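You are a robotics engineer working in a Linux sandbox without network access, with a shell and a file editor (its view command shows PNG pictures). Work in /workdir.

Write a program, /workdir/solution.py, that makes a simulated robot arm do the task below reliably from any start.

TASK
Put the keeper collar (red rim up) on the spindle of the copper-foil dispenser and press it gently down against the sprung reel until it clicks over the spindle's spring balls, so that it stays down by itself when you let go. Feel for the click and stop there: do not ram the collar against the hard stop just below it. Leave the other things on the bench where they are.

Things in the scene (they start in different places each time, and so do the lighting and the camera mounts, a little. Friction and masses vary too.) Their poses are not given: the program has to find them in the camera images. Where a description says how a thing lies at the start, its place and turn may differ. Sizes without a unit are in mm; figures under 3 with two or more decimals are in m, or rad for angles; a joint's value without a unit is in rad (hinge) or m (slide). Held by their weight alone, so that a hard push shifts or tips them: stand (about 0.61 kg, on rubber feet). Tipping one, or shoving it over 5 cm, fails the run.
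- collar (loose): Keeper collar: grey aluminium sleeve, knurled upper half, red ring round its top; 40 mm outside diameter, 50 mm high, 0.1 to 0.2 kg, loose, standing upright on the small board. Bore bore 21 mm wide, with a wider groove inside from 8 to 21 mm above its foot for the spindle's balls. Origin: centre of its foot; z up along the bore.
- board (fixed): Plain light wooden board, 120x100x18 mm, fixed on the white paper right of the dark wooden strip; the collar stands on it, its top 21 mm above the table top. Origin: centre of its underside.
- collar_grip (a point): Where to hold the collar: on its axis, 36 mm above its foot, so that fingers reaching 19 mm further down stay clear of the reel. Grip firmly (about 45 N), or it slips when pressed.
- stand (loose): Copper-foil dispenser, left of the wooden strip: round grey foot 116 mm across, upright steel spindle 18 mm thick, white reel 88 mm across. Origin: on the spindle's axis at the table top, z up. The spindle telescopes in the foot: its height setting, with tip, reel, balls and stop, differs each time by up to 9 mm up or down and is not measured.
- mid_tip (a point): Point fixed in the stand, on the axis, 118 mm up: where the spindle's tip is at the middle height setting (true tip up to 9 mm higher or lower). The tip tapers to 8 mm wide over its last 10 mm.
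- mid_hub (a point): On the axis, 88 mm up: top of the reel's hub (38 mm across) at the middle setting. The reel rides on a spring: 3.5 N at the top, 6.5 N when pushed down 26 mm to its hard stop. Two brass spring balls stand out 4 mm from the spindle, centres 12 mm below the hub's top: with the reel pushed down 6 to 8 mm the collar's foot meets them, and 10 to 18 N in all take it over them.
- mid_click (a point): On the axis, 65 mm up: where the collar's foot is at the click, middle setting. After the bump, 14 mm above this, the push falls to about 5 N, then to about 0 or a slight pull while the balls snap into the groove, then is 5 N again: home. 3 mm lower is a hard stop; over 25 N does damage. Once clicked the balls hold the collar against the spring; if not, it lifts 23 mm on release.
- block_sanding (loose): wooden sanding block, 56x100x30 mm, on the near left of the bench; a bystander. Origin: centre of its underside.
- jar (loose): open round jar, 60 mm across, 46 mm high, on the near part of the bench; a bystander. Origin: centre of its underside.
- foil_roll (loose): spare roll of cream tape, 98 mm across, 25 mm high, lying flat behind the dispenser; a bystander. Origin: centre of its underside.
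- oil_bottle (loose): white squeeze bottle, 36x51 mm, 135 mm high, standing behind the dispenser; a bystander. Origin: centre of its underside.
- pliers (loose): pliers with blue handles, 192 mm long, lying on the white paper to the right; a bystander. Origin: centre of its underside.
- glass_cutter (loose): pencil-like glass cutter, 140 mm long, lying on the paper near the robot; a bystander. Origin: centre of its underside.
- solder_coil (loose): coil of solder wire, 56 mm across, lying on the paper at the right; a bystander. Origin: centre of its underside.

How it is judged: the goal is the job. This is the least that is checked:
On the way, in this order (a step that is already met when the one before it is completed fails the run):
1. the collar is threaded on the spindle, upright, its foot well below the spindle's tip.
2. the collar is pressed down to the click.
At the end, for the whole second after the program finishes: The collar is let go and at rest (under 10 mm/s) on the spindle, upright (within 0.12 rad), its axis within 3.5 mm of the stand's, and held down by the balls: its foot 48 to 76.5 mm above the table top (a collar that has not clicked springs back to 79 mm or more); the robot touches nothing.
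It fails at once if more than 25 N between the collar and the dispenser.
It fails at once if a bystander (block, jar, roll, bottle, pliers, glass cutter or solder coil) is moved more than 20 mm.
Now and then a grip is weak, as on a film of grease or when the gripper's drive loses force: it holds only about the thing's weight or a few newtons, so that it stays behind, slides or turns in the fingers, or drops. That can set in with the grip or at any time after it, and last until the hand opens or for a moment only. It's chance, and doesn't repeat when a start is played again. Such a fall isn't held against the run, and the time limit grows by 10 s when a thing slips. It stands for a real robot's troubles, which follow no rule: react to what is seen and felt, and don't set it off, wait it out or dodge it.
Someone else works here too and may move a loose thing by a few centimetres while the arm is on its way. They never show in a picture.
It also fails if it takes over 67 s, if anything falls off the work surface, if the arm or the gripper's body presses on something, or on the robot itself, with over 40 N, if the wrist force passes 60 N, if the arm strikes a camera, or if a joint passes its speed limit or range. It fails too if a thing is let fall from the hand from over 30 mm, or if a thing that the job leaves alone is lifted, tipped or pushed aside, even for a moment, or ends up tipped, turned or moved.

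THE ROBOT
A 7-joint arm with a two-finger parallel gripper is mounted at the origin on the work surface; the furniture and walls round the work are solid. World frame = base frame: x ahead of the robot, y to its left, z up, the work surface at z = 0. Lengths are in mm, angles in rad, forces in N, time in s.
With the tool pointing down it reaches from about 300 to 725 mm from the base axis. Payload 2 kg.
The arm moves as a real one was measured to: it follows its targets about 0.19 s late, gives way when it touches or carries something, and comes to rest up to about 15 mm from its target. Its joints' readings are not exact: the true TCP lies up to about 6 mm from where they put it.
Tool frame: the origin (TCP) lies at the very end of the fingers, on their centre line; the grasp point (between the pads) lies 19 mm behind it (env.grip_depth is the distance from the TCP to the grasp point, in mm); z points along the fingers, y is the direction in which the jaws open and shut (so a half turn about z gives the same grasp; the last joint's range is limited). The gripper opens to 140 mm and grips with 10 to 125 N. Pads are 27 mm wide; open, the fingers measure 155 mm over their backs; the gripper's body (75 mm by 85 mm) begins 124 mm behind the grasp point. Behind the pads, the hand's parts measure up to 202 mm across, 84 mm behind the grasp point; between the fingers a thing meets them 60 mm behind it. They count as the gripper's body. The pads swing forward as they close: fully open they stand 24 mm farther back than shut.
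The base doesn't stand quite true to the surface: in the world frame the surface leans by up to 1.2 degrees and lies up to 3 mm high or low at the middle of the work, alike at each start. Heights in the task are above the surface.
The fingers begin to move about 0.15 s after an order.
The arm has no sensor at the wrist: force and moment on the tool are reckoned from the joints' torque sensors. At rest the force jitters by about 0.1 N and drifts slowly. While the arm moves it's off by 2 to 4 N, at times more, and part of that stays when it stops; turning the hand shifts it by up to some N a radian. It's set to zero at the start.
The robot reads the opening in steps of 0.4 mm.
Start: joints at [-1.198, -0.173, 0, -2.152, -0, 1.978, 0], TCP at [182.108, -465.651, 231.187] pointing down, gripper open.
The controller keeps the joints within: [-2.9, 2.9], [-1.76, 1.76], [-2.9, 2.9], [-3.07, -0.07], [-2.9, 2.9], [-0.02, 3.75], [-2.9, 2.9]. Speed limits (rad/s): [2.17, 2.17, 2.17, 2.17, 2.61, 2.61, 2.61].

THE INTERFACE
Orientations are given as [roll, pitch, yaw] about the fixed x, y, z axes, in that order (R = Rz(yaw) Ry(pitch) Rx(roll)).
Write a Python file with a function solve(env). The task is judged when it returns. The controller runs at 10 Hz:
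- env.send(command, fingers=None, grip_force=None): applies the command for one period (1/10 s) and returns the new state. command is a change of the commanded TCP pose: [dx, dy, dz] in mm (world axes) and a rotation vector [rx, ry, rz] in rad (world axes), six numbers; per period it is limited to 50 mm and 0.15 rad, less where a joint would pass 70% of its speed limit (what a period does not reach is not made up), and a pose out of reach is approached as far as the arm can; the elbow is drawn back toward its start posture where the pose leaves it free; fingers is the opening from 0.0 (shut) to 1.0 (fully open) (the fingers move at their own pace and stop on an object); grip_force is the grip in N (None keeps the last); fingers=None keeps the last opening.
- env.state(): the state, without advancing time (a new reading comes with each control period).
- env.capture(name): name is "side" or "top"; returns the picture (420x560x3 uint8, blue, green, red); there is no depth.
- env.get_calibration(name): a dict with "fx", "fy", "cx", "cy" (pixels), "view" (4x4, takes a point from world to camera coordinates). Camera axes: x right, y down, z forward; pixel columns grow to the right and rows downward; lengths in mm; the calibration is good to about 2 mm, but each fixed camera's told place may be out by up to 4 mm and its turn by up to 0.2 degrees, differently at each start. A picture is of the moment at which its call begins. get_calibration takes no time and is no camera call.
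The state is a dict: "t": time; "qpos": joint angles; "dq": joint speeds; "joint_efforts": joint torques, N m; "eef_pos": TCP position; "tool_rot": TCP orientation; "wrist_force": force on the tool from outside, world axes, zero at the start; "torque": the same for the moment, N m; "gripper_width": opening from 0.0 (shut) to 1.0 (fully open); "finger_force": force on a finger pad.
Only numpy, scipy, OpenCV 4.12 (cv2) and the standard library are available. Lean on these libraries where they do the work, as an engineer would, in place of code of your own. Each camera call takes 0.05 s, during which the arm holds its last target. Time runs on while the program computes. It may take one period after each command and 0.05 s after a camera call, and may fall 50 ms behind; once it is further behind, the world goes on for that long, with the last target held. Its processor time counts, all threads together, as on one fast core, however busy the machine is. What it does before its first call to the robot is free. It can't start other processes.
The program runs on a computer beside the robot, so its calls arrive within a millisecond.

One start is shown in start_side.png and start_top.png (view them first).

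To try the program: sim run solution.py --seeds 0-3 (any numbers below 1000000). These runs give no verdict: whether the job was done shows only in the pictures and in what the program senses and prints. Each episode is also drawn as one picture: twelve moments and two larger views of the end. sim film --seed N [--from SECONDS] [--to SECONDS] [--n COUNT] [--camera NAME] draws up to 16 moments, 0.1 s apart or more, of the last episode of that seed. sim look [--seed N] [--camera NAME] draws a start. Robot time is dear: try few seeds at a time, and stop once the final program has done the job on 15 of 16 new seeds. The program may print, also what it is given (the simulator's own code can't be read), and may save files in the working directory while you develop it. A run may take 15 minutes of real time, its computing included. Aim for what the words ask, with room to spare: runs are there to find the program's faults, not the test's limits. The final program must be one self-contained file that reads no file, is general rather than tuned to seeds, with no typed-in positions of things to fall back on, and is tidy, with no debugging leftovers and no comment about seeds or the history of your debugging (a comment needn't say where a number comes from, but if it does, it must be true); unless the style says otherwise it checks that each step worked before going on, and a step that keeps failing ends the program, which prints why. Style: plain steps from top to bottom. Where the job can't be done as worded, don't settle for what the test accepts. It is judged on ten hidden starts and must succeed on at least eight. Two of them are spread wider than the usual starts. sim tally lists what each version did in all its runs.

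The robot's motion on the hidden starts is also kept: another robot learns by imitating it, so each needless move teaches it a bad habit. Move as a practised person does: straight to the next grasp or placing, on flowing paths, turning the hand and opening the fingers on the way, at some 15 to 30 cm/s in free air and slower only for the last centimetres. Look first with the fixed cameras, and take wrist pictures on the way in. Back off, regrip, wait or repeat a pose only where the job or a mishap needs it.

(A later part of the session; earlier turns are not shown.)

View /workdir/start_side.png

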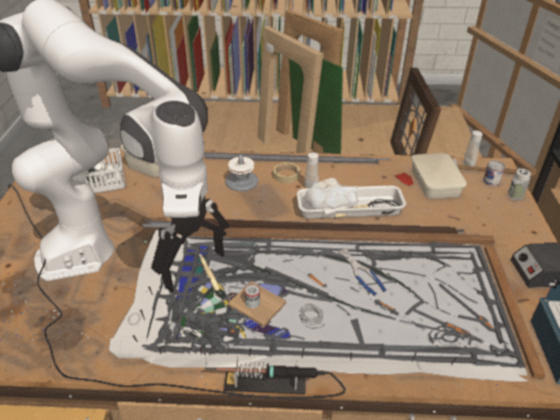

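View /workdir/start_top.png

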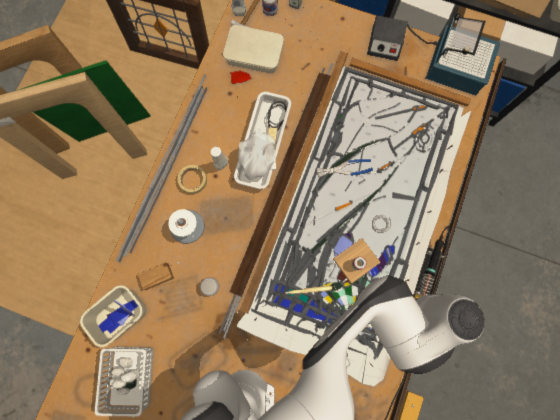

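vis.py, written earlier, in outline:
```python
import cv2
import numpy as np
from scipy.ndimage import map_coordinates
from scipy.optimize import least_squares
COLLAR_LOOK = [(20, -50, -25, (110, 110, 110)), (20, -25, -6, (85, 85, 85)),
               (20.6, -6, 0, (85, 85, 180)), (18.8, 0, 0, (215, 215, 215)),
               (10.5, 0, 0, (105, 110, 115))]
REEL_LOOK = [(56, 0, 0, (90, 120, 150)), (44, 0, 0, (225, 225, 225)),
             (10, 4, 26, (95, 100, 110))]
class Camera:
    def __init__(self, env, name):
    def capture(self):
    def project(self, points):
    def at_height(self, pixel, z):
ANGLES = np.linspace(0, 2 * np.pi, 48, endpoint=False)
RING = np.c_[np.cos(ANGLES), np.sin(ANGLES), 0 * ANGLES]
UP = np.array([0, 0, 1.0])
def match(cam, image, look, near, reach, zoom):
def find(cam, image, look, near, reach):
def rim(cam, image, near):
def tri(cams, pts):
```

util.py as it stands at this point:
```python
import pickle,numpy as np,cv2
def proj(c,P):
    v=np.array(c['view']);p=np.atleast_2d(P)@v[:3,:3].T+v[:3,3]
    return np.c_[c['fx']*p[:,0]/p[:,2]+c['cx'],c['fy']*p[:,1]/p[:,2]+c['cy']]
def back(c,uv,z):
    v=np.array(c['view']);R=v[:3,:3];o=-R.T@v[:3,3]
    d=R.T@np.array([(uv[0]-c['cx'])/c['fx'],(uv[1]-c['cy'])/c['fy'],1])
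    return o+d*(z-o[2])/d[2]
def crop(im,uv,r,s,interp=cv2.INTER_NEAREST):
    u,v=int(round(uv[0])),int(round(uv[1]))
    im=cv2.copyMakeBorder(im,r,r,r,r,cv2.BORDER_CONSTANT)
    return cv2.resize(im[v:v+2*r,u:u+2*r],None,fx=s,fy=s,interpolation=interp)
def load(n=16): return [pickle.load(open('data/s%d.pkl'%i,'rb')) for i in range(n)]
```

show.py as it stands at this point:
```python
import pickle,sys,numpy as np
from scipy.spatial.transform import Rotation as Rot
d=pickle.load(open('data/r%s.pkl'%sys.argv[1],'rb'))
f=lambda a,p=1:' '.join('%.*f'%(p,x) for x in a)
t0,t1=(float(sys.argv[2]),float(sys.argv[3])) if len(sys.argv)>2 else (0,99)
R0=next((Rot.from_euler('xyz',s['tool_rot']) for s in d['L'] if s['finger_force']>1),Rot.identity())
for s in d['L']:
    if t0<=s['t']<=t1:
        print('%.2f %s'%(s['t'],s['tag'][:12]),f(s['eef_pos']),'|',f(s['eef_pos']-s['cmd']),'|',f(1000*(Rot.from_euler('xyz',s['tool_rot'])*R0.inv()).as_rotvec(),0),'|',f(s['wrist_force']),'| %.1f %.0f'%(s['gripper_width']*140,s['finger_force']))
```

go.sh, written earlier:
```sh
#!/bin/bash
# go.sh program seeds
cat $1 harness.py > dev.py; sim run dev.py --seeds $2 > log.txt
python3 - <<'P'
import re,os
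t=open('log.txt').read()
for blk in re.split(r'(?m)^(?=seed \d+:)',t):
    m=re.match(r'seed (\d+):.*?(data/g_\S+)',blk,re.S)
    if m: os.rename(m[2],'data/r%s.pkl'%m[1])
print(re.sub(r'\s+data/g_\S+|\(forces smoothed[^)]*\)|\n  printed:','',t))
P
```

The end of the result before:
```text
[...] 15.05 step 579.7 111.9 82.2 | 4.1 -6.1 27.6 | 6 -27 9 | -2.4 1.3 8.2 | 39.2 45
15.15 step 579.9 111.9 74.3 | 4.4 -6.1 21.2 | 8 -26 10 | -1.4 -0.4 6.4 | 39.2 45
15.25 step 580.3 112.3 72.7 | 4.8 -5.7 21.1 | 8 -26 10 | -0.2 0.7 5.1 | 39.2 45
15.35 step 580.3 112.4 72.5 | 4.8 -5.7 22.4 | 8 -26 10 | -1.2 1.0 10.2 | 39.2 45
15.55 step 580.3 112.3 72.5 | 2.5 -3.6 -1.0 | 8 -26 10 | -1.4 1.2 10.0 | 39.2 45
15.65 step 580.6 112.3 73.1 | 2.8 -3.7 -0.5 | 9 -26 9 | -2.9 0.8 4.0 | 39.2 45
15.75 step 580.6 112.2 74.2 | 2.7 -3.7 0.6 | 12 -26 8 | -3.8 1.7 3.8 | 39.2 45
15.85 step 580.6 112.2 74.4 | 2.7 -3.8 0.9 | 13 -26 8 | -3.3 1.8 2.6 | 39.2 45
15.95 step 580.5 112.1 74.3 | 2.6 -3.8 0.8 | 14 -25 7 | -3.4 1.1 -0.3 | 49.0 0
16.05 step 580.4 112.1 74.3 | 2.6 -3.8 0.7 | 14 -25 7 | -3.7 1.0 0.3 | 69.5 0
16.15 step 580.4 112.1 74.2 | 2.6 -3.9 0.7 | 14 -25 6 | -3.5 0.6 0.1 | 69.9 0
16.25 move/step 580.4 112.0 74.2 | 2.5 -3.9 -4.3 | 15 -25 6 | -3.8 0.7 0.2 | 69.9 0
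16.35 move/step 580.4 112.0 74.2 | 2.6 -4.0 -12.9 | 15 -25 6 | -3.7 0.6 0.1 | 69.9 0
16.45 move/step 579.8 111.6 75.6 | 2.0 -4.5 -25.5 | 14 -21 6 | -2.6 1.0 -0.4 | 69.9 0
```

```bash
cd /workdir; cat > v2.py <<'E'
from vis import Camera,RING,UP,tri
import cv2,numpy as np
COLLAR_PARTS = [(20, -50, -25, (110, 110, 110)), (20, -25, -6, (90, 90, 90)),
               (20.6, -6, 0, (75, 75, 180)), (18.8, 0, 0, (200, 200, 200)),
               (10.5, 0, 0, (110, 110, 110))]
MIX=np.float32([[1,-2,1],[.05,.05,.05],[-.15,0,.15]])
def match(cam, image, near, reach, zoom, MIX=MIX):
    fine = 8
    outlines = [cam.project(np.vstack([near + r * RING + lo * UP, near + r * RING + hi * UP])) for r, lo, hi, _ in COLLAR_PARTS]
    corner = np.floor(np.vstack(outlines).min(0)).astype(int) - 1
    size = np.ceil(np.vstack(outlines).max(0)).astype(int) + 2 - corner
    drawing = np.zeros((size[1] * fine, size[0] * fine, 4), np.uint8)
    drawing[..., :3] = (100, 110, 120)
    for outline, part in zip(outlines, COLLAR_PARTS):
        hull = cv2.convexHull(np.round(((outline - corner + 0.5) * fine - 0.5) * 16).astype(np.int32))
        cv2.fillConvexPoly(drawing, hull, (*part[3], 255), shift=4)
    drawing = cv2.resize(cv2.GaussianBlur(np.float32(drawing), (0, 0), 0.6 * fine), tuple(size * zoom), interpolation=cv2.INTER_AREA)
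    margin = int(np.ceil(reach * cam.focal[0] / np.linalg.norm(near - cam.origin)))
    lo = np.maximum(corner - margin, 0)
    hi = np.minimum(corner + size + margin, image.shape[1::-1])
    window = cv2.resize(image[lo[1]:hi[1], lo[0]:hi[0]]@MIX.T, None, fx=zoom, fy=zoom, interpolation=cv2.INTER_CUBIC)
    scores = cv2.matchTemplate(window, drawing[..., :3]@MIX.T, cv2.TM_CCOEFF_NORMED, mask=(drawing[..., 3] > 40).astype(np.uint8))
    _, score, _, best = cv2.minMaxLoc(np.nan_to_num(scores, posinf=0, neginf=0))
    s2=scores.copy();cv2.circle(s2,best,5*zoom,0,-1);match.second=np.nanmax(s2)
    return cam.at_height(cam.project(near) + lo + np.array(best) / zoom - corner, near[2]), score
def collar(cam,im,near,reach,MIX=MIX):
    p,s=match(cam,im,near,reach,1 if reach>100 else 2,MIX);collar.second=match.second;collar.first=s
    return match(cam,im,p,4,6,MIX)
def reel(cam,image,near,reach,step=1.0,mix=(1,0,0)):
    n=int((reach+50)/step)
    axis=np.arange(-n,n+1)*step
    grid=near+np.stack([*np.meshgrid(axis,axis),np.zeros((2*n+1,)*2)],-1)
    flat=cv2.remap(image,np.float32(cam.project(grid)),None,cv2.INTER_CUBIC)@np.float32(mix)
    flat=cv2.GaussianBlur(flat,(0,0),1.0)
    g=np.dstack([cv2.Sobel(flat,-1,1,0),cv2.Sobel(flat,-1,0,1)])/(8*step)
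    g/=np.linalg.norm(g,axis=2,keepdims=True)+3
    m=int(50/step);off=(grid-near)[n-m:n+m+1,n-m:n+m+1,:2]
    r=np.linalg.norm(off,axis=2,keepdims=True);w=np.exp(-((r-44)/step)**2)
    scores=cv2.matchTemplate(g,np.float32(-off/44*w/w.sum()),cv2.TM_CCORR)
    _,score,_,(u,v)=cv2.minMaxLoc(scores)
    s2=scores.copy();cv2.circle(s2,(u,v),int(10/step),0,-1);reel.second=s2.max()
    return grid[v+m,u+m],score
E
cat > t2.py <<'E'
from util import *
from v2 import *
import vis,time
np.set_printoptions(precision=1,suppress=True,linewidth=200)
class E:
    def __init__(s,d): s.d=d
    def get_calibration(s,n): return s.d['c'+n]
    def capture(s,n): return s.d[n]
cv2.setNumThreads(1)
if __name__=='__main__':
  for k,d in enumerate(load()):
    e=E(d);T,S=Camera(e,'top'),Camera(e,'side');it,iS=T.capture(),S.capture()
    c,sc=collar(T,it,np.array([450,-300,71.]),400);a=(collar.first,collar.second)
    c2,sc2=collar(S,iS,c,60)
    r,sr=reel(T,it,np.array([500,0,82.]),400,3);b=(sr,reel.second)
    r,sr=reel(T,it,r,10)
    r2,sr2=reel(S,iS,r,35)
    o,_=vis.find(T,it,vis.REEL_LOOK,np.array([500,0,82.]),400);o2,_=vis.find(S,iS,vis.REEL_LOOK,o,40)
    print(k,'%.2f/%.2f %.2f %.2f/%.2f'%(*a,sc,sc2,collar.second),*tri([T,S],[c,c2]),'| %.2f/%.2f %.2f %.2f/%.2f'%(*b,sr,sr2,reel.second),*tri([T,S],[r,r2]),r-o,r2-o2)
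  for k in range(3):
    d=pickle.load(open('data/r%d.pkl'%k,'rb'));e=E(d);C=dict(top=Camera(e,'top'),side=Camera(e,'side'))
    r0,_=reel(C['top'],np.float32(d['P'][0]['im']),np.array([500,0,82.]),400,3)
    for p in d['P'][2:5]:
        print('side',collar(C['side'],np.float32(p['im']),np.r_[p['s']['eef_pos'][:2],74],80),collar.second)
    for a,b in zip(d['P'][-10::2],d['P'][-9::2]):
        it,iS=np.float32(a['im']),np.float32(b['im']);tcp=a['s']['eef_pos'];T,S=C['top'],C['side']
        t=time.process_time()
        c,sc=collar(T,it,tcp+[2,4,33],25);x=collar.second;c2,sc2=collar(S,iS,c,40)
        r,sr=reel(T,it,r0,60);y=reel.second;r2,sr2=reel(S,iS,r,35)
        t=time.process_time()-t
        r3,sr3=reel(S,iS,r,35,mix=(1,0,-.5))
        print(k,'%.1f  %.2f/%.2f %.2f/%.2f'%(a['s']['t'],sc,x,sc2,collar.second),tri([T,S],[c,c2])[0]-tcp,*tri([T,S],[c,c2]),'| %.2f/%.2f %.2f %.2f'%(sr,y,sr2,sr3),r[:2],tri([T,S],[r,r2])[0],tri([T,S],[r,r3])[0],'%.3f'%t)
E
python3 t2.py
```

```text
0 0.77/0.50 0.85 0.89/0.31 [ 413.2 -275.7   73.4] [-5.   1.8 -0.7] | 0.76/0.53 0.86 0.73/0.47 [536.   34.   88.4] [-5.5  2.  -0.8] [0.3 0.2 0. ] [0.7 0.5 0. ]
1 0.70/0.56 0.80 0.92/0.36 [ 379.  -305.9   67.9] [ 6.6 -2.4  0.7] | 0.72/0.47 0.83 0.71/0.48 [579.3 118.9  72.9] [ 6.4 -2.3  0.9] [-0.2  0.5  0. ] [0.1 2.3 0. ]
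2 0.76/0.55 0.86 0.80/0.25 [ 402.7 -444.1   80.2] [-2.1  0.7 -0.4] | 0.78/0.51 0.86 0.74/0.47 [642.7  82.8  90.8] [-3.4  1.2 -0.7] [0.9 0.1 0. ] [1.3 1.8 0. ]
3 0.70/0.51 0.74 0.89/0.30 [ 354.6 -276.1   73.3] [ 1.1 -0.4  0.1] | 0.77/0.52 0.86 0.39/0.30 [440.1  67.4  76.8] [ 3.1 -1.1  0.1] [0.6 0.4 0. ] [1.9 0.4 0. ]
4 0.56/0.51 0.63 0.83/0.38 [ 476.6 -410.5   73.2] [ 3.7 -1.4  0.8] | 0.77/0.55 0.86 0.74/0.49 [545.3 169.2  81.2] [ 0.3 -0.1  0. ] [ 0.  -0.2  0. ] [0.2 1.4 0. ]
5 0.51/0.48 0.26 0.41/0.37 [ 766.6 -207.4  134.7] [-42.2  15.3 -18. ] | 0.78/0.53 0.87 0.74/0.42 [576.4  33.4  86.9] [-0.9  0.3 -0.2] [0.3 0.7 0. ] [0.5 0.4 0. ]
6 0.52/0.48 0.29 0.33/0.31 [ 825.4 -228.4  127.4] [ 43.9 -21.9  18.5] | 0.72/0.49 0.82 0.75/0.44 [562.2  23.7  80.2] [ 3.5 -1.3  0.6] [0.2 0.7 0. ] [ 1.2  1.2 -0. ]
7 0.58/0.51 0.73 0.82/0.44 [ 460.1 -399.5   75. ] [-4.   1.5 -0.8] | 0.77/0.54 0.86 0.76/0.45 [504.9 164.8  77.1] [-3.8  1.3 -0.3] [0.2 0.3 0. ] [0.5 1.3 0. ]
8 0.51/0.43 0.27 0.44/0.39 [ 770.1 -207.1  126.4] [-43.2  15.4 -18.7] | 0.78/0.55 0.87 0.75/0.44 [526.2 120.1  69.7] [ 3.5 -1.1  0.4] [0.4 0.8 0. ] [1.  1.2 0. ]
9 0.52/0.51 0.72 0.83/0.32 [ 582.5 -391.7   76.3] [-9.6  3.5 -2.9] | 0.77/0.57 0.86 0.75/0.44 [509.3 151.4  74.9] [-11.8   3.7  -1.4] [0.3 0.3 0. ] [1.1 1.8 0. ]
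10 0.68/0.56 0.80 0.89/0.43 [ 501.6 -381.1   78.9] [-2.1  0.8 -0.5] | 0.76/0.51 0.84 0.71/0.44 [638.8 108.8  90.6] [-3.5  1.3 -0.7] [ 0.3 -0.1  0. ] [0.3 1.3 0. ]
11 0.69/0.49 0.79 0.85/0.35 [ 523.1 -403.    82.3] [ 4.5 -1.7  1.2] | 0.74/0.54 0.84 0.36/0.27 [464.7 157.3  92.6] [ 6.5 -2.2  0.4] [0.3 0.6 0. ] [1.6 0.5 0. ]
12 0.72/0.52 0.74 0.86/0.27 [ 400.3 -254.9   70.8] [-5.   1.6 -0.6] | 0.76/0.53 0.85 0.76/0.45 [614.9  55.1  75. ] [-5.6  2.  -1.1] [0.5 0.6 0. ] [1.5 2.1 0. ]
13 0.75/0.49 0.84 0.89/0.43 [ 467.4 -415.7   74.7] [-3.5  1.3 -0.7] | 0.76/0.51 0.85 0.76/0.40 [556.   10.6  76. ] [-4.3  1.5 -0.7] [ 0.4 -0.1  0. ] [0.2 0.9 0. ]
14 0.85/0.51 0.86 0.92/0.34 [ 431.8 -439.1   69.9] [ 0.2 -0.1  0. ] | 0.75/0.55 0.82 0.74/0.44 [634.4  -0.2  82.1] [ 0.8 -0.3  0.2] [1.  0.1 0. ] [1.1 2.1 0. ]
15 0.49/0.46 0.28 0.38/0.32 [ 777.4 -206.7  116.4] [-35.8  12.7 -15.4] | 0.76/0.51 0.85 0.74/0.44 [550.7  31.2  80.4] [ 0.6 -0.2  0.1] [-0.   0.8  0. ] [ 0.9  0.8 -0. ]
side (array([ 410.2, -276.1,   74. ]), 0.860008955001831) 0.37700987
side (array([ 409.8, -275.6,   74. ]), 0.899039626121521) 0.32641596
side (array([ 407.5, -275.5,   74. ]), 0.8986247181892395) 0.3090062
0 6.4  0.59/0.17 0.87/0.32 [-2.2  6.6 38. ] [ 473.5 -101.1  193.4] [-4.8  1.8 -0.7] | 0.32/0.31 0.28 0.21 [591.  42.] [576.7  45.1  88.3] [576.2  45.3  88.2] 0.053
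0 8.3  0.73/0.15 0.86/0.37 [-0.9  6.8 27.8] [534.2  36.9 183.9] [-5.8  2.1 -0.9] | 0.51/0.28 0.27 0.46 [539.  34.] [535.8  33.7  88.7] [535.7  33.9  87.8] 0.053
0 9.7  0.72/0.15 0.86/0.36 [-0.7  6.7 27.7] [532.3  34.  169.1] [-5.3  1.9 -0.8] | 0.50/0.28 0.26 0.42 [539.  34.] [536.2  33.5  88.9] [535.4  33.8  88.6] 0.053
0 14.7  0.77/0.15 0.88/0.43 [-2.2  6.  29.1] [535.2  33.9 118. ] [-5.7  2.1 -0.8] | 0.50/0.30 0.28 0.39 [535.  30.] [537.4  35.8  49.8] [535.2  33.6  64.2] 0.051
0 16.4  0.48/0.14 0.29/0.13 [ 12.7   3.1 -38.7] [552.5  30.2 115.4] [22.9 -9.   3.2] | 0.62/0.27 0.26 0.42 [535.  30.] [537.9  35.7  50. ] [535.3  33.4  65.2] 0.054
side (array([ 379.4, -312. ,   74. ]), 0.8798666596412659) 0.4145148
side (array([ 379.8, -312.4,   74. ]), 0.9260872602462769) 0.3576709
side (array([ 376.8, -311.1,   74. ]), 0.9159700274467468) 0.32925418
1 6.8  0.81/0.13 0.91/0.34 [-2.   6.2 40.7] [506.4 -20.4 181.6] [ 7.3 -2.7  1. ] | 0.33/0.31 0.27 0.25 [625. 144.] [623.4 153.9  52.2] [622.8 152.3  57.9] 0.053
1 8.8  0.85/0.13 0.92/0.40 [-0.1  8.3 30.7] [581.  122.8 170.2] [ 6.5 -2.4  1. ] | 0.54/0.33 0.60 0.49 [574. 118.] [579.7 118.7  73.1] [579.7 118.7  73.1] 0.052
1 10.2  0.85/0.15 0.92/0.49 [-0.1  8.  29.9] [577.2 122.  154.6] [ 6.4 -2.4  0.9] | 0.70/0.30 0.60 0.47 [574. 118.] [579.4 118.6  73.9] [579.4 118.6  73.9] 0.052
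1 15.3  0.84/0.14 0.89/0.48 [-0.9  7.4 30.6] [579.4 119.8 103.1] [ 6.6 -2.4  0.9] | 0.63/0.32 0.51 0.49 [569. 112.] [578.9 117.2  52.3] [578.5 117.4  52.1] 0.051
1 17.1  0.65/0.22 0.93/0.33 [ -1.5   7.8 -32.8] [580.1 120.7 105. ] [ 7.1 -2.6  1. ] | 0.72/0.36 0.63 0.56 [569. 113.] [578.9 118.3  52.3] [578.5 118.5  52.1] 0.052
side (array([ 404.7, -439. ,   74. ]), 0.7773159146308899) 0.5368175
side (array([ 404.7, -438.3,   74. ]), 0.8113967180252075) 0.40441436
side (array([ 403.6, -437.3,   74. ]), 0.8438895344734192) 0.4064791
2 7.0  0.70/0.21 0.88/0.33 [-4.7  3.2 44.3] [574.7 -44.2 205. ] [-2.4  0.9 -0.5] | 0.30/0.30 0.42 0.39 [645. 114.] [652.9 115.9  67.7] [652.9 115.9  67.7] 0.052
2 8.9  0.72/0.16 0.87/0.34 [-2.5  4.2 35.1] [639.4  84.3 192.1] [-4.3  1.6 -1. ] | 0.48/0.32 0.66 0.61 [664.  75.] [659.2  74.   90.7] [659.2  74.   90.7] 0.052
2 10.3  0.71/0.13 0.88/0.40 [-2.2  4.7 34.9] [636.9  83.1 177.1] [-3.8  1.4 -0.8] | 0.52/0.28 0.64 0.57 [664.  74.] [659.2  72.8  91.7] [659.2  72.8  91.7] 0.054
2 12.7  0.65/0.21 0.88/0.37 [-2.   5.  35.6] [632.3  83.8 157.8] [-3.2  1.2 -0.7] | 0.58/0.32 0.53 0.48 [665.  74.] [659.4  72.6  93.3] [659.   73.   92.2] 0.050
2 13.1  0.65/0.20 0.89/0.37 [-2.6  5.  35.6] [631.5  83.8 158.2] [-3.2  1.2 -0.7] | 0.58/0.33 0.51 0.46 [665.  74.] [659.8  72.7  92.5] [659.4  72.9  92.3] 0.050
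```

```bash
cd /workdir; cat > solution.py <<'E'
"""Put the keeper collar on the dispenser's spindle and press it down to the click.

The hand holds the collar with its jaws square to the side camera and leans a little away
from it. Both cameras then see collar and reel together, so the errors of the arm and of
the calibration drop out of the alignment. The press itself is done by feel.

Units are mm, rad, N and s. A collar's position is the centre of its top face, a reel's
position the centre of its upper flange.
"""
import cv2
import numpy as np
from scipy.spatial.transform import Rotation

DT = 0.1
UP = np.array([0.0, 0.0, 1.0])
WORK_CENTRE, WORK_REACH = (500.0, -120.0), 520.0   # the square searched by the top camera

COLLAR_HEIGHT = 50.0
GRIP_BELOW_TOP = 14.0
BOARD_TOP = 21.0
REEL_TOP = 82.0          # at the middle height setting
HUB_ABOVE_REEL = 6.0
TIP_ABOVE_HUB = 30.0
CLICK_BELOW_HUB = 23.0
CLICK_BELOW_BUMP = 14.0

GRIP_FORCE = 45.0
FULL_OPENING, OPENING = 140.0, 85.0
TRAVEL_SPEED, NEAR_SPEED, ACCELERATION = 260.0, 110.0, 550.0
TURN_SPEED = 0.9
ATTEMPTS = 4


class Mishap(Exception):
    """A step did not work."""


def limit(vector, length):
    norm = np.linalg.norm(vector)
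    return vector if norm <= length else vector * length / norm


def level_distance(a, b):
    return np.linalg.norm((a - b)[:2])


# ---------------------------------------------------------------- seeing

# The collar as cylinders in painting order: radius, from, to along the axis, BGR colour.
COLLAR_PARTS = [(20.0, -50, -25, (110, 110, 110)), (20.0, -25, -6, (90, 90, 90)),
                (20.6, -6, 0, (80, 80, 180)), (18.8, 0, 0, (210, 210, 210)),
                (10.5, 0, 0, (110, 110, 110))]
PLAIN = np.eye(3, dtype=np.float32)
# A mix of the colours that brings out the red ring and plays down the hand's shadow.
REDNESS = np.float32([[1, -2, 1], [0.05, 0.05, 0.05], [-0.15, 0, 0.15]])
ANGLES = np.linspace(0, 2 * np.pi, 48, endpoint=False)
CIRCLE = np.c_[np.cos(ANGLES), np.sin(ANGLES), np.zeros_like(ANGLES)]


class Camera:
    def __init__(self, env, name, whiteness):
        """whiteness: the mix of blue, green and red in which the reel stands out."""
        calibration = env.get_calibration(name)
        view = np.asarray(calibration["view"], float)
        self.env, self.name, self.whiteness = env, name, np.float32(whiteness)
        self.rot, self.shift = view[:3, :3], view[:3, 3]
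        self.origin = -self.rot.T @ self.shift
        self.focal = np.array([calibration["fx"], calibration["fy"]])
        self.centre = np.array([calibration["cx"], calibration["cy"]])
        self.image = None

    def capture(self):
        self.image = self.env.capture(self.name).astype(np.float32)

    def project(self, points):
        local = points @ self.rot.T + self.shift
        return local[..., :2] / local[..., 2:] * self.focal + self.centre

    def at_height(self, pixel, z):
        ray = np.append((pixel - self.centre) / self.focal, 1.0) @ self.rot
        return self.origin + ray * (z - self.origin[2]) / ray[2]

    def match_collar(self, near, reach, mix, zoom):
        """Slide a drawing of the collar over the picture: (position at near's height, score)."""
        fine = 8
        outlines = [self.project(near + np.vstack([r * CIRCLE + a * UP, r * CIRCLE + b * UP]))
                    for r, a, b, _ in COLLAR_PARTS]
        corner = np.floor(np.vstack(outlines).min(0)).astype(int) - 1
        size = np.ceil(np.vstack(outlines).max(0)).astype(int) + 2 - corner
        drawing = np.full((size[1] * fine, size[0] * fine, 4), (100, 115, 130, 0), np.uint8)
        for outline, (*_, colour) in zip(outlines, COLLAR_PARTS):
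            points = np.round(((outline - corner + 0.5) * fine - 0.5) * 16).astype(np.int32)
            cv2.fillConvexPoly(drawing, cv2.convexHull(points), (*colour, 255), shift=4)
        drawing = cv2.GaussianBlur(np.float32(drawing), (0, 0), 0.6 * fine)
        drawing = cv2.resize(drawing, tuple(size * zoom), interpolation=cv2.INTER_AREA)

        margin = int(np.ceil(reach * self.focal[0] / np.linalg.norm(near - self.origin)))
        low, high = np.maximum(corner - margin, 0), corner + size + margin
        window = cv2.transform(self.image[low[1]:high[1], low[0]:high[0]], mix)
        window = cv2.resize(window, None, fx=zoom, fy=zoom, interpolation=cv2.INTER_CUBIC)
        scores = cv2.matchTemplate(window, drawing[..., :3] @ mix.T, cv2.TM_CCOEFF_NORMED,
                                   mask=np.uint8(drawing[..., 3] > 128))
        _, score, _, best = cv2.minMaxLoc(np.nan_to_num(scores, posinf=0, neginf=0))
        pixel = self.project(near) + low + np.array(best) / zoom - corner
        return self.at_height(pixel, near[2]), score

    def find_collar(self, near, reach, mix=REDNESS):
        """The upright collar, taken to be at near's height, or None."""
        rough, _ = self.match_collar(near, reach, mix, zoom=1 if reach > 100 else 2)
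        collar, score = self.match_collar(rough, 5, mix, zoom=6)
        return collar if score > 0.55 else None

    def find_reel(self, near, reach, step=1.0):
        """The reel, taken to be at near's height, or None. Its rim is sought in a plan view."""
        radius = 44.0
        n, m = int((reach + 50) / step), int(50 / step)
        ticks = np.arange(-n, n + 1) * step
        x, y = np.meshgrid(ticks, ticks)
        grid = np.dstack([x, y, np.zeros_like(x)])
        plan = cv2.remap(self.image @ self.whiteness, np.float32(self.project(near + grid)),
                         None, cv2.INTER_CUBIC)
        plan = cv2.GaussianBlur(plan, (0, 0), 1.0)
        slope = np.dstack([cv2.Sobel(plan, -1, 1, 0), cv2.Sobel(plan, -1, 0, 1)]) / (8 * step)
        slope /= np.linalg.norm(slope, axis=2, keepdims=True) + 3
        spokes = grid[n - m:n + m + 1, n - m:n + m + 1, :2]
        on_rim = np.exp(-((np.linalg.norm(spokes, axis=2, keepdims=True) - radius) / step) ** 2)
        rim = np.float32(-spokes / radius * on_rim / on_rim.sum())
        _, score, _, (u, v) = cv2.minMaxLoc(cv2.matchTemplate(slope, rim, cv2.TM_CCORR))
        return near + grid[v + m, u + m] if score > 0.33 else None


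class Eyes:
    def __init__(self, env):
        self.top = Camera(env, "top", whiteness=(1, 0, 0))
        self.side = Camera(env, "side", whiteness=(1, 0, -0.5))

    def capture(self):
        self.top.capture()
        self.side.capture()

    def triangulate(self, from_top, from_side):
        """The point nearest to both lines of sight."""
        across, known = [], []
        for camera, point in ((self.top, from_top), (self.side, from_side)):
            ray = (point - camera.origin) / np.linalg.norm(point - camera.origin)
            across.append(np.eye(3) - np.outer(ray, ray))
            known.append(across[-1] @ point)
        return np.linalg.solve(sum(across), sum(known))

    def collar(self, near, reach, mix=REDNESS):
        from_top = self.top.find_collar(near, reach, mix)
        if from_top is None:
            raise Mishap("the collar is not to be seen")
        from_side = self.side.find_collar(from_top, 45)
        return from_top if from_side is None else self.triangulate(from_top, from_side)

    def reel(self, near, reach):
        rough = self.top.find_reel(near, reach, step=3.0) if reach > 100 else near
        from_top = None if rough is None else self.top.find_reel(rough, min(reach, 60))
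        if from_top is None:
            raise Mishap("the dispenser is not to be seen")
        from_side = self.side.find_reel(from_top, 35)
        if from_side is None:
            return from_top
        reel = self.triangulate(from_top, from_side)
        return reel if abs(reel[2] - REEL_TOP) < 22 else from_top


# ---------------------------------------------------------------- moving

class Arm:
    """Leads a goal along smooth paths and trims the command so that the hand keeps to it."""

    def __init__(self, env):
        self.env, self.state = env, env.state()
        self.goal = self.sent = self.pos
        self.goal_rot = self.sent_rot = self.rot
        self.velocity, self.trim, self.error = np.zeros(3), np.zeros(3), np.zeros(3)
        self.past_goals, self.past_forces = [self.goal] * 4, [self.force] * 6
        self.opening, self.holding = FULL_OPENING, False

    @property
    def pos(self):
        return np.array(self.state["eef_pos"])

    @property
    def rot(self):
        return Rotation.from_euler("xyz", self.state["tool_rot"])

    @property
    def force(self):
        return np.array(self.state["wrist_force"])

    @property
    def width(self):
        return self.state["gripper_width"] * FULL_OPENING

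    def send(self, position):
        turn = (self.goal_rot * self.sent_rot.inv()).as_rotvec()
        self.state = self.env.send(np.r_[position - self.sent, turn],
                                   self.opening / FULL_OPENING, GRIP_FORCE)
        self.sent, self.sent_rot = position, self.goal_rot
        self.past_forces = self.past_forces[1:] + [self.force]
        if self.holding and self.width < 30:
            self.holding = False
            raise Mishap("the collar slipped out of the fingers")

    def track(self):
        """One period in free air. The hand is due where the goal was two periods ago."""
        self.past_goals = self.past_goals[1:] + [self.goal]
        self.send(self.goal + self.trim + 0.5 * self.error)
        self.error = limit(np.mean(self.past_goals[:3], axis=0) - self.pos, 8)
        self.trim = limit(self.trim + 0.25 * self.error, 18)
        if np.linalg.norm(self.force) > max(18, np.linalg.norm(self.past_forces[-2]) + 1):
            self.velocity, self.goal = np.zeros(3), self.pos
            raise Mishap("the hand ran into something")

    def nudge(self, shift):
        """One period in contact: the command is shifted and the arm is left to give way."""
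        self.send(self.sent + shift)
        self.goal, self.past_goals = self.pos, [self.pos] * 4
        self.trim = np.append((self.sent - self.pos)[:2], 0.0)
        self.velocity, self.error = np.zeros(3), np.zeros(3)

    def move(self, target, speed=TRAVEL_SPEED, blend=0.0, rot=None):
        """Head for target; with a blend, return that far short of it without stopping."""
        start_rot = self.goal_rot
        turn = np.zeros(3) if rot is None else (rot * start_rot.inv()).as_rotvec()
        turn_periods = np.ceil(1.5 * np.linalg.norm(turn) / (TURN_SPEED * DT))
        period = 0
        while period < turn_periods or np.linalg.norm(target - self.goal) > max(blend, 0.3):
            period += 1
            gap = target - self.goal
            braking_speed = np.sqrt(1.3 * ACCELERATION * np.linalg.norm(gap) + 20 ** 2) - 20
            wanted = limit(gap / DT, min(speed, braking_speed))
            self.velocity = self.velocity + limit(wanted - self.velocity, ACCELERATION * DT)
            self.goal = self.goal + self.velocity * DT
            if period <= turn_periods:
                u = period / turn_periods
                self.goal_rot = Rotation.from_rotvec(turn * u * u * (3 - 2 * u)) * start_rot
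            self.track()
        if not blend:
            self.velocity = np.zeros(3)

    def settle(self, tolerance):
        """Let the hand catch up with its goal, to within a tolerance in x, y and z."""
        for _ in range(8):
            if np.all(np.abs(self.pos - self.goal) < tolerance):
                return
            self.track()

    def grip(self):
        self.opening = 0.0
        for _ in range(12):
            before = self.width
            self.nudge(np.zeros(3))
            if self.width < 60 and abs(self.width - before) < 1:
                break
        if not 35 < self.width < 45:
            raise Mishap("the fingers did not close on the collar")
        self.holding = True

    def let_go(self):
        """Take the load off and open the fingers."""
        self.opening, self.holding = OPENING, False
        self.nudge((self.pos - self.sent) * UP)
        for _ in range(8):
            if self.width > 60:
                return
            self.nudge(np.zeros(3))


# ---------------------------------------------------------------- the steps

def grip_pose(arm, collar, hand):
    """Where the TCP belongs for holding the collar."""
    return collar - GRIP_BELOW_TOP * UP + hand.apply(arm.env.grip_depth * UP)


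def grasp(arm, eyes, collar, hand):
    """Come down on the collar, following it if it is moved, and grip it. Returns its place."""
    seen = eyes.side.find_collar(collar, 30)
    sight_error = np.zeros(3) if seen is None else seen - collar

    def look_again():
        eyes.side.capture()
        now = eyes.side.find_collar(collar, 70)
        if now is None:
            raise Mishap("the collar is no longer where it was")
        return now - sight_error

    arm.opening = OPENING
    for _ in range(ATTEMPTS):
        arm.move(grip_pose(arm, collar, hand) + 55 * UP, blend=12, rot=hand)
        aimed_at, collar = collar, look_again()
        if level_distance(collar, aimed_at) > 10:
            continue
        arm.move(grip_pose(arm, collar, hand), NEAR_SPEED)
        arm.settle(2.5)
        aimed_at, collar = collar, look_again()
        if level_distance(collar, aimed_at) < 6:
            arm.grip()
            return collar
        arm.move(arm.goal + 55 * UP, blend=10)
    raise Mishap("the collar keeps moving")


def carry(arm, reel, hand):
    """Lift the collar and swing it over to a point clear above the spindle."""
    above = reel + (HUB_ABOVE_REEL + TIP_ABOVE_HUB + 35 + COLLAR_HEIGHT) * UP
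    hover = grip_pose(arm, above, hand)
    arm.move(np.append(arm.goal[:2], hover[2]), blend=0.6 * abs(hover[2] - arm.goal[2]))
    arm.move(hover)
    arm.settle(3.0)


def sight(arm, eyes, reel, gripped_rot):
    """See collar and reel together: (reel, TCP position that puts the collar on the hub)."""
    eyes.capture()
    reel = eyes.reel(reel, 60)
    expected = arm.pos - grip_pose(arm, np.zeros(3), arm.rot)
    collar = eyes.collar(expected, 25)
    foot = collar - (arm.rot * gripped_rot.inv()).apply(COLLAR_HEIGHT * UP)
    return reel, arm.pos + reel + HUB_ABOVE_REEL * UP - foot


def lower(arm, distance, unloaded):
    """One period downward, yielding to side loads. Returns the push on the collar."""
    side_load = (arm.force - unloaded) * (1 - UP)
    arm.nudge(0.25 * (side_load - limit(side_load, 2.0)) - distance * UP)
    return (arm.force - unloaded)[2]


def thread(arm, seat):
    """Lower the collar over the tip. Returns the force at no load, or None if it won't go on."""
    arm.move(np.append(seat[:2], arm.goal[2]), NEAR_SPEED, blend=10)
    arm.move(seat + (TIP_ABOVE_HUB + 3) * UP, 60, blend=2)
    arm.settle((2.5, 2.5, np.inf))
    unloaded = np.median(arm.past_forces, axis=0)
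    arm.move(seat + (TIP_ABOVE_HUB - 12) * UP, 30, blend=3)
    while arm.pos[2] > seat[2] + 8:
        if lower(arm, 3.0, unloaded) > 6.5:
            return None
    return np.median(arm.past_forces, axis=0)


def press(arm, seat, unloaded):
    """Push the collar over the balls, then ease it down until they snap into its groove."""
    peak, bump, give = 0.0, arm.pos[2], 0.0
    while True:
        push = lower(arm, 2.0, unloaded)
        z = arm.pos[2]
        if push > peak:
            peak, bump = push, z
        if peak > 7.5 and (z < bump - 2.5 or (z < bump - 0.8 and push < peak - 1.5)):
            break
        if push < 6:
            give = z - arm.sent[2]
        if push > 21:
            raise Mishap("the collar will not go over the balls")
        if z < seat[2] - 17:
            raise Mishap("no bump was felt: the collar slides in the fingers")

    # The arm is wound up like a spring: unwind it, or it would leap on to the hard stop.
    arm.nudge((bump - 7 - give - arm.sent[2]) * UP)
    snapping = False
    while True:
        push = lower(arm, 1.0, unloaded)
        to_go = arm.pos[2] - (bump - CLICK_BELOW_BUMP)
        if to_go < 0 or push > 9 or (snapping and to_go < 2 and push > 3):
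            return
        snapping = snapping or (to_go < 6 and push < 2.5)


def release(arm, eyes, reel):
    """Let go, lift the hand clear and see that the collar stays down."""
    arm.let_go()
    arm.move(arm.goal + 60 * UP)
    eyes.capture()
    home = reel + (HUB_ABOVE_REEL - CLICK_BELOW_HUB + COLLAR_HEIGHT) * UP
    collar = eyes.side.find_collar(home, 40)
    if collar is None or level_distance(collar, home) > 18:
        raise Mishap("the collar did not stay down")


def solve(env):
    eyes = Eyes(env)
    eyes.capture()
    collar = eyes.collar(np.append(WORK_CENTRE, BOARD_TOP + COLLAR_HEIGHT), WORK_REACH, PLAIN)
    collar[2] = (collar[2] + BOARD_TOP + COLLAR_HEIGHT) / 2
    reel = eyes.reel(np.append(WORK_CENTRE, REEL_TOP), WORK_REACH)
    print(collar, reel)
    arm = Arm(env)
    to_camera = eyes.side.origin - (collar + reel) / 2
    hand = Rotation.from_euler("xyz", [np.pi, -0.25, np.arctan2(to_camera[1], to_camera[0])])
    collar = grasp(arm, eyes, collar, hand)
    gripped_rot = arm.rot
    try:
        carry(arm, reel, hand)
    except Mishap as e:
        print(e)
        arm.opening = OPENING
        arm.move(np.array([200,-460,230.]));eyes.capture()
        return
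    reel, seat = sight(arm, eyes, reel, gripped_rot)
    print(collar, reel, seat, seat - arm.pos)
    unloaded = thread(arm, seat)
    press(arm, seat, unloaded)
    print(arm.pos - seat)
    release(arm, eyes, reel)
    print("done")
E
./go.sh solution.py 2-5; python3 show.py 3
```

```text
seed 2: ran (15.12 s, 0.12 s of it while the program computed)
  peaks : {'wrist_N': 14.77, 'joint_speed': 0.61}; upsets: ['stand was moved 19 mm at 6.0 s']
    [ 403.  -444.    75.7] [643.1  82.9  90. ]
    [ 403.  -444.    75.7] [658.3  72.   92.8] [660.1  67.7 106.9] [ 16.6 -10.5 -71.2]
    [  2.    2.4 -29.2]
    done
seed 3: ran (13.01 s, 0.11 s of it while the program computed)
  peaks : {'wrist_N': 13.76, 'joint_speed': 0.58}; upsets: ['stand was moved 25 mm at 4.3 s']
    [ 354.8 -276.4   72.2] [440.6  67.2  77. ]
    [ 354.8 -276.4   72.2] [425.7  87.9  78.1] [424.5  81.7 102. ] [-12.5  19.8 -61.4]
    [  2.9   2.9 -24.3]
    done
seed 4: ran (14.41 s, 0.11 s of it while the program computed)
  peaks : {'wrist_N': 14.34, 'joint_speed': 0.62}
    [ 476.2 -411.3   72.4] [545.3 169.2  81.2]
    [ 476.5 -410.7   72.4] [545.  168.1  80.6] [547.9 161.  102. ] [  3.   -1.5 -67. ]
    [  2.3   2.8 -26.5]
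    done
seed 5: ran (13.91 s, 0.11 s of it while the program computed)
  peaks : {'wrist_N': 14.4, 'joint_speed': 0.58}
    [ 503.6 -450.3   74.7] [576.4  33.4  86.9]
    [ 504.  -449.8   74.7] [577.5  34.7  86.6] [579.9  28.5 102.9] [  5.7   1.5 -71. ]
    [ -0.1  -0.6 -23.1]
    done
seed 2 drawn, picture: /workdir/pics/film_26_2.png
seed 3 drawn, picture: /workdir/pics/film_26_3.png
seed 4 drawn, picture: /workdir/pics/film_26_4.png
seed 5 drawn, picture: /workdir/pics/film_26_5.png
4 run

0.31 grasp/move 182.1 -465.6 229.7 | -3.3 -3.6 2.6 | 253 -15 755 | -0.1 0.1 0.1 | 140.2 0
0.41 grasp/move 182.5 -465.2 229.4 | -9.4 -10.3 7.6 | 254 -14 755 | -0.6 -0.8 -0.1 | 129.9 0
0.51 grasp/move 185.3 -462.4 226.7 | -17.0 -18.8 13.1 | 256 -15 740 | -1.8 -3.0 0.1 | 105.0 0
0.61 grasp/move 193.1 -457.5 220.1 | -22.9 -29.0 16.9 | 252 -16 709 | -2.5 -2.9 -1.3 | 85.3 0
0.71 grasp/move 206.4 -447.8 210.4 | -24.5 -38.1 18.5 | 241 -17 663 | -0.6 -3.4 -1.7 | 84.9 0
0.81 grasp/move 223.8 -432.3 199.0 | -20.1 -41.2 17.7 | 227 -18 605 | -0.8 -1.4 -1.9 | 84.9 0
0.91 grasp/move 242.3 -412.4 187.4 | -13.9 -37.7 17.3 | 208 -19 538 | -0.6 -1.6 -2.3 | 84.9 0
1.01 grasp/move 258.2 -391.5 176.4 | -11.3 -31.9 18.3 | 185 -17 465 | 1.2 -2.2 -2.1 | 84.9 0
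1.11 grasp/move 271.2 -372.3 165.5 | -12.2 -27.6 19.7 | 158 -13 387 | 1.9 -1.3 -1.6 | 84.9 0
1.21 grasp/move 282.7 -354.7 154.1 | -14.5 -24.0 20.1 | 128 -9 307 | -0.7 -3.0 -0.3 | 84.9 0
1.31 grasp/move 293.8 -338.5 142.3 | -16.0 -19.0 18.5 | 99 -4 232 | 1.3 -0.9 -1.7 | 84.9 0
1.41 grasp/move 303.7 -324.0 131.8 | -18.1 -13.7 16.4 | 70 0 163 | 0.8 -0.8 -3.7 | 84.9 0
1.51 grasp/move 312.8 -312.2 123.6 | -20.6 -10.1 15.5 | 43 4 104 | -0.4 -2.6 -1.3 | 84.9 0
1.61 grasp/move 322.0 -303.1 116.8 | -21.1 -8.1 15.2 | 20 6 59 | -1.1 -2.0 -1.7 | 84.9 0
1.76 grasp/move 333.3 -291.9 106.0 | -15.3 -1.4 14.2 | 3 6 22 | 0.8 -1.1 -0.8 | 84.9 0
1.86 grasp/move 337.7 -288.0 99.5 | -12.4 3.8 17.0 | -1 5 12 | 1.2 -2.0 -2.0 | 84.9 0
1.96 grasp/move 340.7 -287.3 92.5 | -12.9 2.6 21.1 | -5 5 7 | 1.0 -3.0 -2.3 | 84.9 0
2.06 grasp/move 342.9 -287.6 83.8 | -13.4 -0.4 24.2 | -8 5 5 | 0.7 -0.8 -2.4 | 84.9 0
2.16 grasp/move 345.5 -286.8 73.4 | -12.6 -2.1 24.9 | -10 6 4 | -0.3 -2.7 -0.6 | 84.9 0
2.26 grasp/move 348.2 -284.6 62.1 | -11.1 -1.5 21.2 | -9 7 3 | 0.2 -1.2 -1.7 | 84.9 0
2.36 grasp/move 350.4 -281.8 51.2 | -9.1 1.2 13.5 | -7 7 3 | 0.3 -1.7 -3.3 | 84.9 0
2.46 grasp/settle 351.4 -279.3 42.6 | -7.8 4.6 4.2 | -2 8 3 | 1.0 -1.4 -3.3 | 84.9 0
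2.56 grasp/settle 351.4 -278.3 37.7 | -7.8 7.1 -2.1 | 2 8 2 | 0.0 -1.5 -1.7 | 84.9 0
2.71 grasp/grip 352.2 -279.9 37.4 | -7.1 5.5 -2.5 | 4 7 -1 | -1.4 -1.7 -2.5 | 84.9 0
2.81 grasp/grip 353.3 -281.1 38.4 | -5.9 4.3 -1.5 | 3 4 -2 | 0.1 -2.8 -1.8 | 75.0 0
2.91 grasp/grip 353.9 -281.4 38.9 | -5.3 4.0 -1.0 | 2 3 -1 | 0.3 -2.6 -1.4 | 50.1 0
3.01 grasp/grip 355.6 -282.1 40.2 | -3.7 3.3 0.3 | 0 0 0 | 1.6 -2.8 -3.6 | 38.8 45
3.11 grasp/grip 355.5 -281.4 39.4 | -3.7 4.0 -0.5 | 2 1 1 | -0.1 -1.4 3.1 | 38.8 46
3.21 carry/move 355.6 -281.6 39.5 | -3.7 3.8 -5.4 | 2 0 1 | 0.8 -2.8 -3.0 | 38.8 45
3.31 carry/move 355.7 -281.6 39.6 | -3.5 3.7 -16.3 | 2 -0 1 | 0.3 -2.8 -3.8 | 38.8 45
3.41 carry/move 356.7 -282.2 40.6 | -2.4 3.0 -33.0 | 1 -2 0 | -0.3 -2.7 -4.9 | 38.8 45
3.51 carry/move 357.8 -283.5 46.6 | -0.5 1.2 -52.8 | -1 -2 -6 | 0.8 -2.1 -5.9 | 38.8 45
3.61 carry/move 358.5 -285.1 61.1 | -0.3 -5.5 -60.0 | -0 1 -11 | -0.4 -1.2 -6.5 | 38.8 45
3.71 carry/move 360.2 -286.1 83.3 | -0.2 -16.1 -55.3 | -4 2 -14 | -1.0 -1.8 -4.3 | 38.8 45
3.81 carry/move 362.7 -282.9 107.6 | 0.3 -27.9 -44.4 | -10 1 -15 | -0.1 -1.9 -3.0 | 38.8 45
3.91 carry/move 365.3 -273.1 128.6 | 0.7 -37.6 -31.8 | -15 -1 -15 | 0.5 -1.6 -2.9 | 38.8 45
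4.01 carry/move 367.7 -257.2 143.9 | -0.0 -44.2 -19.5 | -16 -2 -7 | 0.3 -2.7 -3.3 | 38.8 45
4.11 carry/move 371.2 -237.0 153.9 | -1.2 -48.7 -8.4 | -12 -1 5 | 0.2 -3.3 -2.2 | 38.8 45
4.21 carry/move 376.2 -213.8 158.7 | -1.4 -49.2 -2.7 | -10 -1 11 | -0.0 -1.5 -1.8 | 38.8 45
4.31 carry/move 381.2 -188.5 158.8 | -1.4 -47.6 -2.6 | -9 -0 15 | -0.6 -2.1 -3.9 | 38.8 45
4.41 carry/move 385.6 -163.0 157.2 | -2.4 -45.7 -5.7 | -9 2 18 | -0.2 -1.6 -4.0 | 38.8 45
4.51 carry/move 389.6 -138.4 155.7 | -4.8 -45.3 -9.6 | -9 2 18 | -0.5 -1.3 -3.9 | 38.8 45
4.61 carry/move 392.8 -114.7 154.8 | -8.7 -46.4 -13.2 | -11 2 19 | 0.1 -0.6 -3.6 | 38.8 45
4.71 carry/move 396.6 -91.5 156.5 | -13.1 -48.9 -14.5 | -14 1 18 | -0.5 -1.2 -4.1 | 38.8 45
4.81 carry/move 402.0 -68.1 161.0 | -16.2 -51.6 -11.5 | -20 -5 19 | -0.2 -0.5 -2.9 | 38.8 45
4.91 carry/move 409.0 -43.7 166.0 | -16.2 -50.2 -5.5 | -26 -11 20 | -0.7 -1.9 -4.3 | 38.8 45
5.01 carry/move 416.4 -18.9 169.0 | -13.9 -44.6 -0.1 | -28 -18 21 | 1.4 -1.9 -3.0 | 38.8 45
5.11 carry/move 422.6 4.8 168.9 | -11.2 -35.6 1.8 | -25 -21 20 | 0.2 -1.5 -2.7 | 38.8 45
5.21 carry/move 426.9 25.4 166.3 | -9.6 -25.0 -0.3 | -17 -20 18 | -0.6 -0.5 -4.0 | 38.8 45
5.31 carry/move 429.8 41.5 163.3 | -9.2 -14.8 -4.7 | -8 -17 15 | 0.8 -1.0 -2.9 | 38.8 45
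5.41 carry/move 432.1 52.7 161.6 | -9.0 -6.3 -8.7 | -1 -12 12 | 0.2 -2.3 -3.9 | 38.8 45
5.51 carry/move 434.6 59.2 161.8 | -7.8 0.3 -10.6 | 2 -9 11 | 0.7 -1.1 -5.0 | 38.8 45
5.61 carry/settle 437.0 61.8 163.4 | -5.7 3.0 -9.9 | 3 -8 9 | 1.2 -1.4 -4.5 | 38.8 45
5.81 thread/move 439.9 61.4 166.5 | 0.9 -2.5 -6.7 | 5 -6 7 | 1.9 -2.2 -2.8 | 38.8 45
5.91 thread/move 439.2 62.4 166.6 | 7.5 -10.5 -4.9 | 6 -5 5 | 0.6 -2.4 -4.9 | 38.8 45
6.01 thread/move 436.9 66.9 166.7 | 8.8 -10.9 -1.3 | 5 -3 5 | 0.2 -1.3 -3.6 | 38.8 45
6.11 thread/move 434.0 74.5 166.1 | 7.3 -3.9 4.3 | 3 -3 8 | 0.5 -0.4 -2.8 | 38.8 45
6.21 thread/move 429.9 80.7 163.9 | 5.1 3.0 8.6 | 1 -0 9 | 0.5 -2.1 -2.9 | 38.8 45
6.31 thread/move 424.4 82.7 159.8 | 0.2 6.2 11.4 | -1 8 7 | 0.9 -0.7 -2.5 | 38.8 45
6.41 thread/move 420.6 81.6 154.3 | -5.6 5.4 13.1 | -2 14 4 | -0.2 -0.8 -2.5 | 38.8 45
6.51 thread/move 419.9 79.3 147.8 | -9.0 2.3 11.4 | -2 16 2 | -0.2 -1.3 -2.1 | 38.8 45
6.61 thread/settl 420.9 77.8 141.4 | -9.5 -1.1 5.4 | -3 17 1 | 0.8 -0.4 -2.5 | 38.8 45
6.71 thread/settl 422.3 77.9 136.3 | -8.4 -2.9 0.2 | -2 19 0 | 0.3 -1.3 -3.0 | 38.8 45
6.81 thread/settl 422.5 79.1 133.1 | -7.9 -2.6 -3.9 | -1 20 -0 | -0.7 -1.6 -3.9 | 38.8 45
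6.91 thread/settl 422.1 80.8 132.1 | -8.7 -1.0 -6.5 | -2 21 0 | -0.8 -1.4 -4.0 | 38.8 45
7.01 thread/move 422.1 82.3 132.4 | -9.4 1.1 -4.5 | -1 19 1 | -1.1 -2.2 -3.4 | 38.8 45
7.11 thread/move 422.4 82.6 132.7 | -9.8 2.3 -1.8 | -2 18 2 | -1.0 -3.0 -3.2 | 38.8 45
7.21 thread/move 422.9 81.8 132.8 | -9.7 1.9 1.6 | -3 17 2 | 0.4 -1.9 -3.0 | 38.8 45
7.31 thread/move 423.9 80.9 131.9 | -8.8 0.6 4.8 | -3 16 1 | -0.9 -2.3 -4.3 | 38.8 45
7.41 thread/move 425.1 80.5 129.6 | -7.3 -0.5 7.3 | -3 16 1 | -0.7 -1.6 -3.7 | 38.8 45
7.51 thread/lower 426.1 81.0 126.1 | -6.3 0.0 6.8 | -2 16 0 | 0.1 -2.1 -4.2 | 38.8 45
7.61 thread/lower 427.0 82.5 122.2 | -5.4 1.6 5.9 | -1 17 0 | 0.6 -1.8 -2.4 | 38.8 45
7.71 thread/lower 427.2 83.1 118.6 | -5.2 2.2 5.3 | -1 18 0 | 0.6 -1.1 -2.6 | 38.8 45
7.81 thread/lower 427.2 82.9 115.1 | -5.2 2.0 4.8 | -2 19 0 | 0.3 -1.6 -4.0 | 38.8 45
7.91 thread/lower 427.2 82.9 111.9 | -5.2 1.9 4.6 | -1 20 -0 | 0.5 -2.1 -3.9 | 38.8 45
8.01 thread/lower 427.2 82.9 109.0 | -5.2 1.9 4.7 | -1 20 -0 | 0.0 -1.1 -3.4 | 38.8 45
8.11 press/lower 427.2 82.9 106.1 | -5.1 2.0 3.8 | -2 20 -0 | -0.5 -2.1 -2.8 | 38.8 45
8.21 press/lower 427.2 82.9 103.4 | -5.2 2.0 3.1 | -2 20 -0 | -0.4 -2.4 -4.5 | 38.8 45
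8.31 press/lower 427.2 82.9 102.4 | -5.1 1.9 4.1 | -2 20 -0 | -0.8 -1.7 -0.6 | 38.8 45
8.41 press/lower 427.4 82.9 102.5 | -4.9 2.0 6.2 | -3 19 -0 | -0.3 -2.2 -0.5 | 38.8 45
8.51 press/lower 427.7 83.0 102.2 | -4.7 2.1 7.9 | -4 17 -0 | -1.2 -1.7 -0.7 | 38.8 45
8.61 press/lower 427.7 83.0 101.3 | -4.7 2.1 8.9 | -4 16 -0 | -0.4 -0.9 -0.9 | 38.8 45
8.71 press/lower 427.7 83.1 99.8 | -4.7 2.1 9.5 | -4 16 -0 | -1.1 -0.2 0.6 | 38.8 45
8.81 press/lower 427.6 83.2 98.1 | -4.7 2.2 9.8 | -4 15 -1 | -1.1 -0.2 0.8 | 38.8 45
8.91 press/lower 427.6 83.2 96.3 | -4.7 2.3 10.0 | -4 15 -1 | -1.8 -0.1 1.1 | 38.8 45
9.01 press/lower 427.7 83.4 94.9 | -4.5 2.3 10.6 | -4 15 -1 | -0.6 0.0 3.5 | 38.8 46
9.11 press/lower 427.9 83.8 94.7 | -4.3 2.7 12.4 | -4 14 -1 | -1.3 0.4 3.5 | 38.8 46
9.21 press/lower 428.0 84.1 94.3 | -4.1 2.9 13.9 | -4 13 -1 | -2.3 0.0 4.7 | 38.8 46
9.31 press/lower 428.0 84.3 93.9 | -3.8 2.9 15.6 | -5 12 -1 | -2.8 0.2 6.6 | 38.8 46
9.41 press/lower 428.0 84.4 93.8 | -3.4 2.8 17.5 | -5 12 -1 | -3.0 0.0 7.2 | 38.8 46
9.51 press/lower 428.1 84.5 93.7 | -3.0 2.7 19.4 | -6 11 -1 | -3.1 -0.0 9.3 | 38.8 46
9.61 press/lower 428.0 84.5 93.5 | -2.6 2.5 21.2 | -7 10 -0 | -3.5 -0.1 10.8 | 38.8 46
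9.71 press/lower 428.1 84.5 93.3 | -2.1 2.3 23.0 | -8 9 -0 | -3.5 -0.2 11.9 | 38.8 46
9.81 press/lower 428.1 84.5 93.0 | -1.6 2.1 24.7 | -9 8 0 | -3.1 -0.2 11.9 | 38.8 46
9.91 press/lower 428.0 84.6 91.7 | -1.3 2.0 25.4 | -9 6 1 | -2.7 -0.8 9.9 | 38.8 46
10.01 press/nudge 427.8 84.5 87.7 | -1.4 2.0 11.4 | -8 5 1 | -0.5 -0.6 5.5 | 38.8 46
10.11 press/lower 427.7 84.5 84.0 | -1.5 1.9 8.7 | -6 6 0 | 0.0 0.1 2.2 | 38.8 46
10.21 press/lower 427.7 84.5 83.1 | -1.6 1.9 8.8 | -6 7 0 | -0.2 -1.1 2.4 | 38.8 45
10.31 press/lower 427.7 84.5 82.9 | -1.6 1.9 9.6 | -6 7 0 | -0.4 -1.4 1.9 | 38.8 45
10.41 press/lower 427.7 84.5 82.4 | -1.6 1.9 10.0 | -6 7 0 | -0.7 -0.9 0.5 | 38.8 45
10.51 press/lower 427.5 84.5 80.8 | -1.7 1.9 9.5 | -5 8 0 | -1.1 -1.3 -0.0 | 38.8 45
10.61 press/lower 427.4 84.6 77.7 | -1.9 2.0 7.4 | -3 9 0 | -0.3 -0.2 2.0 | 38.8 45
10.71 release/let_ 427.3 84.6 77.1 | -1.9 2.1 -0.6 | -4 9 0 | -0.5 -1.2 2.8 | 38.8 46
10.81 release/let_ 427.4 84.5 77.2 | -1.8 1.9 -0.5 | -4 9 0 | 0.2 -1.3 -2.3 | 48.7 0
10.91 release/let_ 427.5 84.2 77.2 | -1.8 1.7 -0.5 | -4 9 -0 | -0.0 -1.1 -1.0 | 73.6 0
11.01 release/move 427.5 84.1 77.2 | -1.8 1.5 -5.5 | -4 9 -1 | 0.2 -1.0 -1.7 | 84.9 0
11.11 release/move 427.5 84.1 77.2 | -1.7 1.4 -16.5 | -4 9 -1 | 0.0 -1.1 -1.7 | 84.9 0
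11.21 release/move 428.4 84.4 79.0 | -0.8 1.7 -31.8 | -3 6 -1 | 0.1 -1.7 -2.7 | 84.9 0
11.31 release/move 429.5 83.8 86.8 | 1.0 1.2 -39.5 | -7 5 -2 | 0.4 -2.3 -4.5 | 84.9 0
11.41 release/move 431.2 82.8 101.0 | 3.6 -0.1 -37.1 | -13 0 -6 | -0.4 -1.7 -3.0 | 84.9 0
11.51 release/move 432.6 82.0 117.4 | 6.8 -1.7 -27.3 | -19 -7 -9 | 1.0 -1.8 -1.7 | 84.9 0
11.61 release/move 432.8 81.6 131.3 | 9.1 -3.1 -13.8 | -23 -14 -11 | 0.5 -0.9 -1.6 | 84.9 0
```

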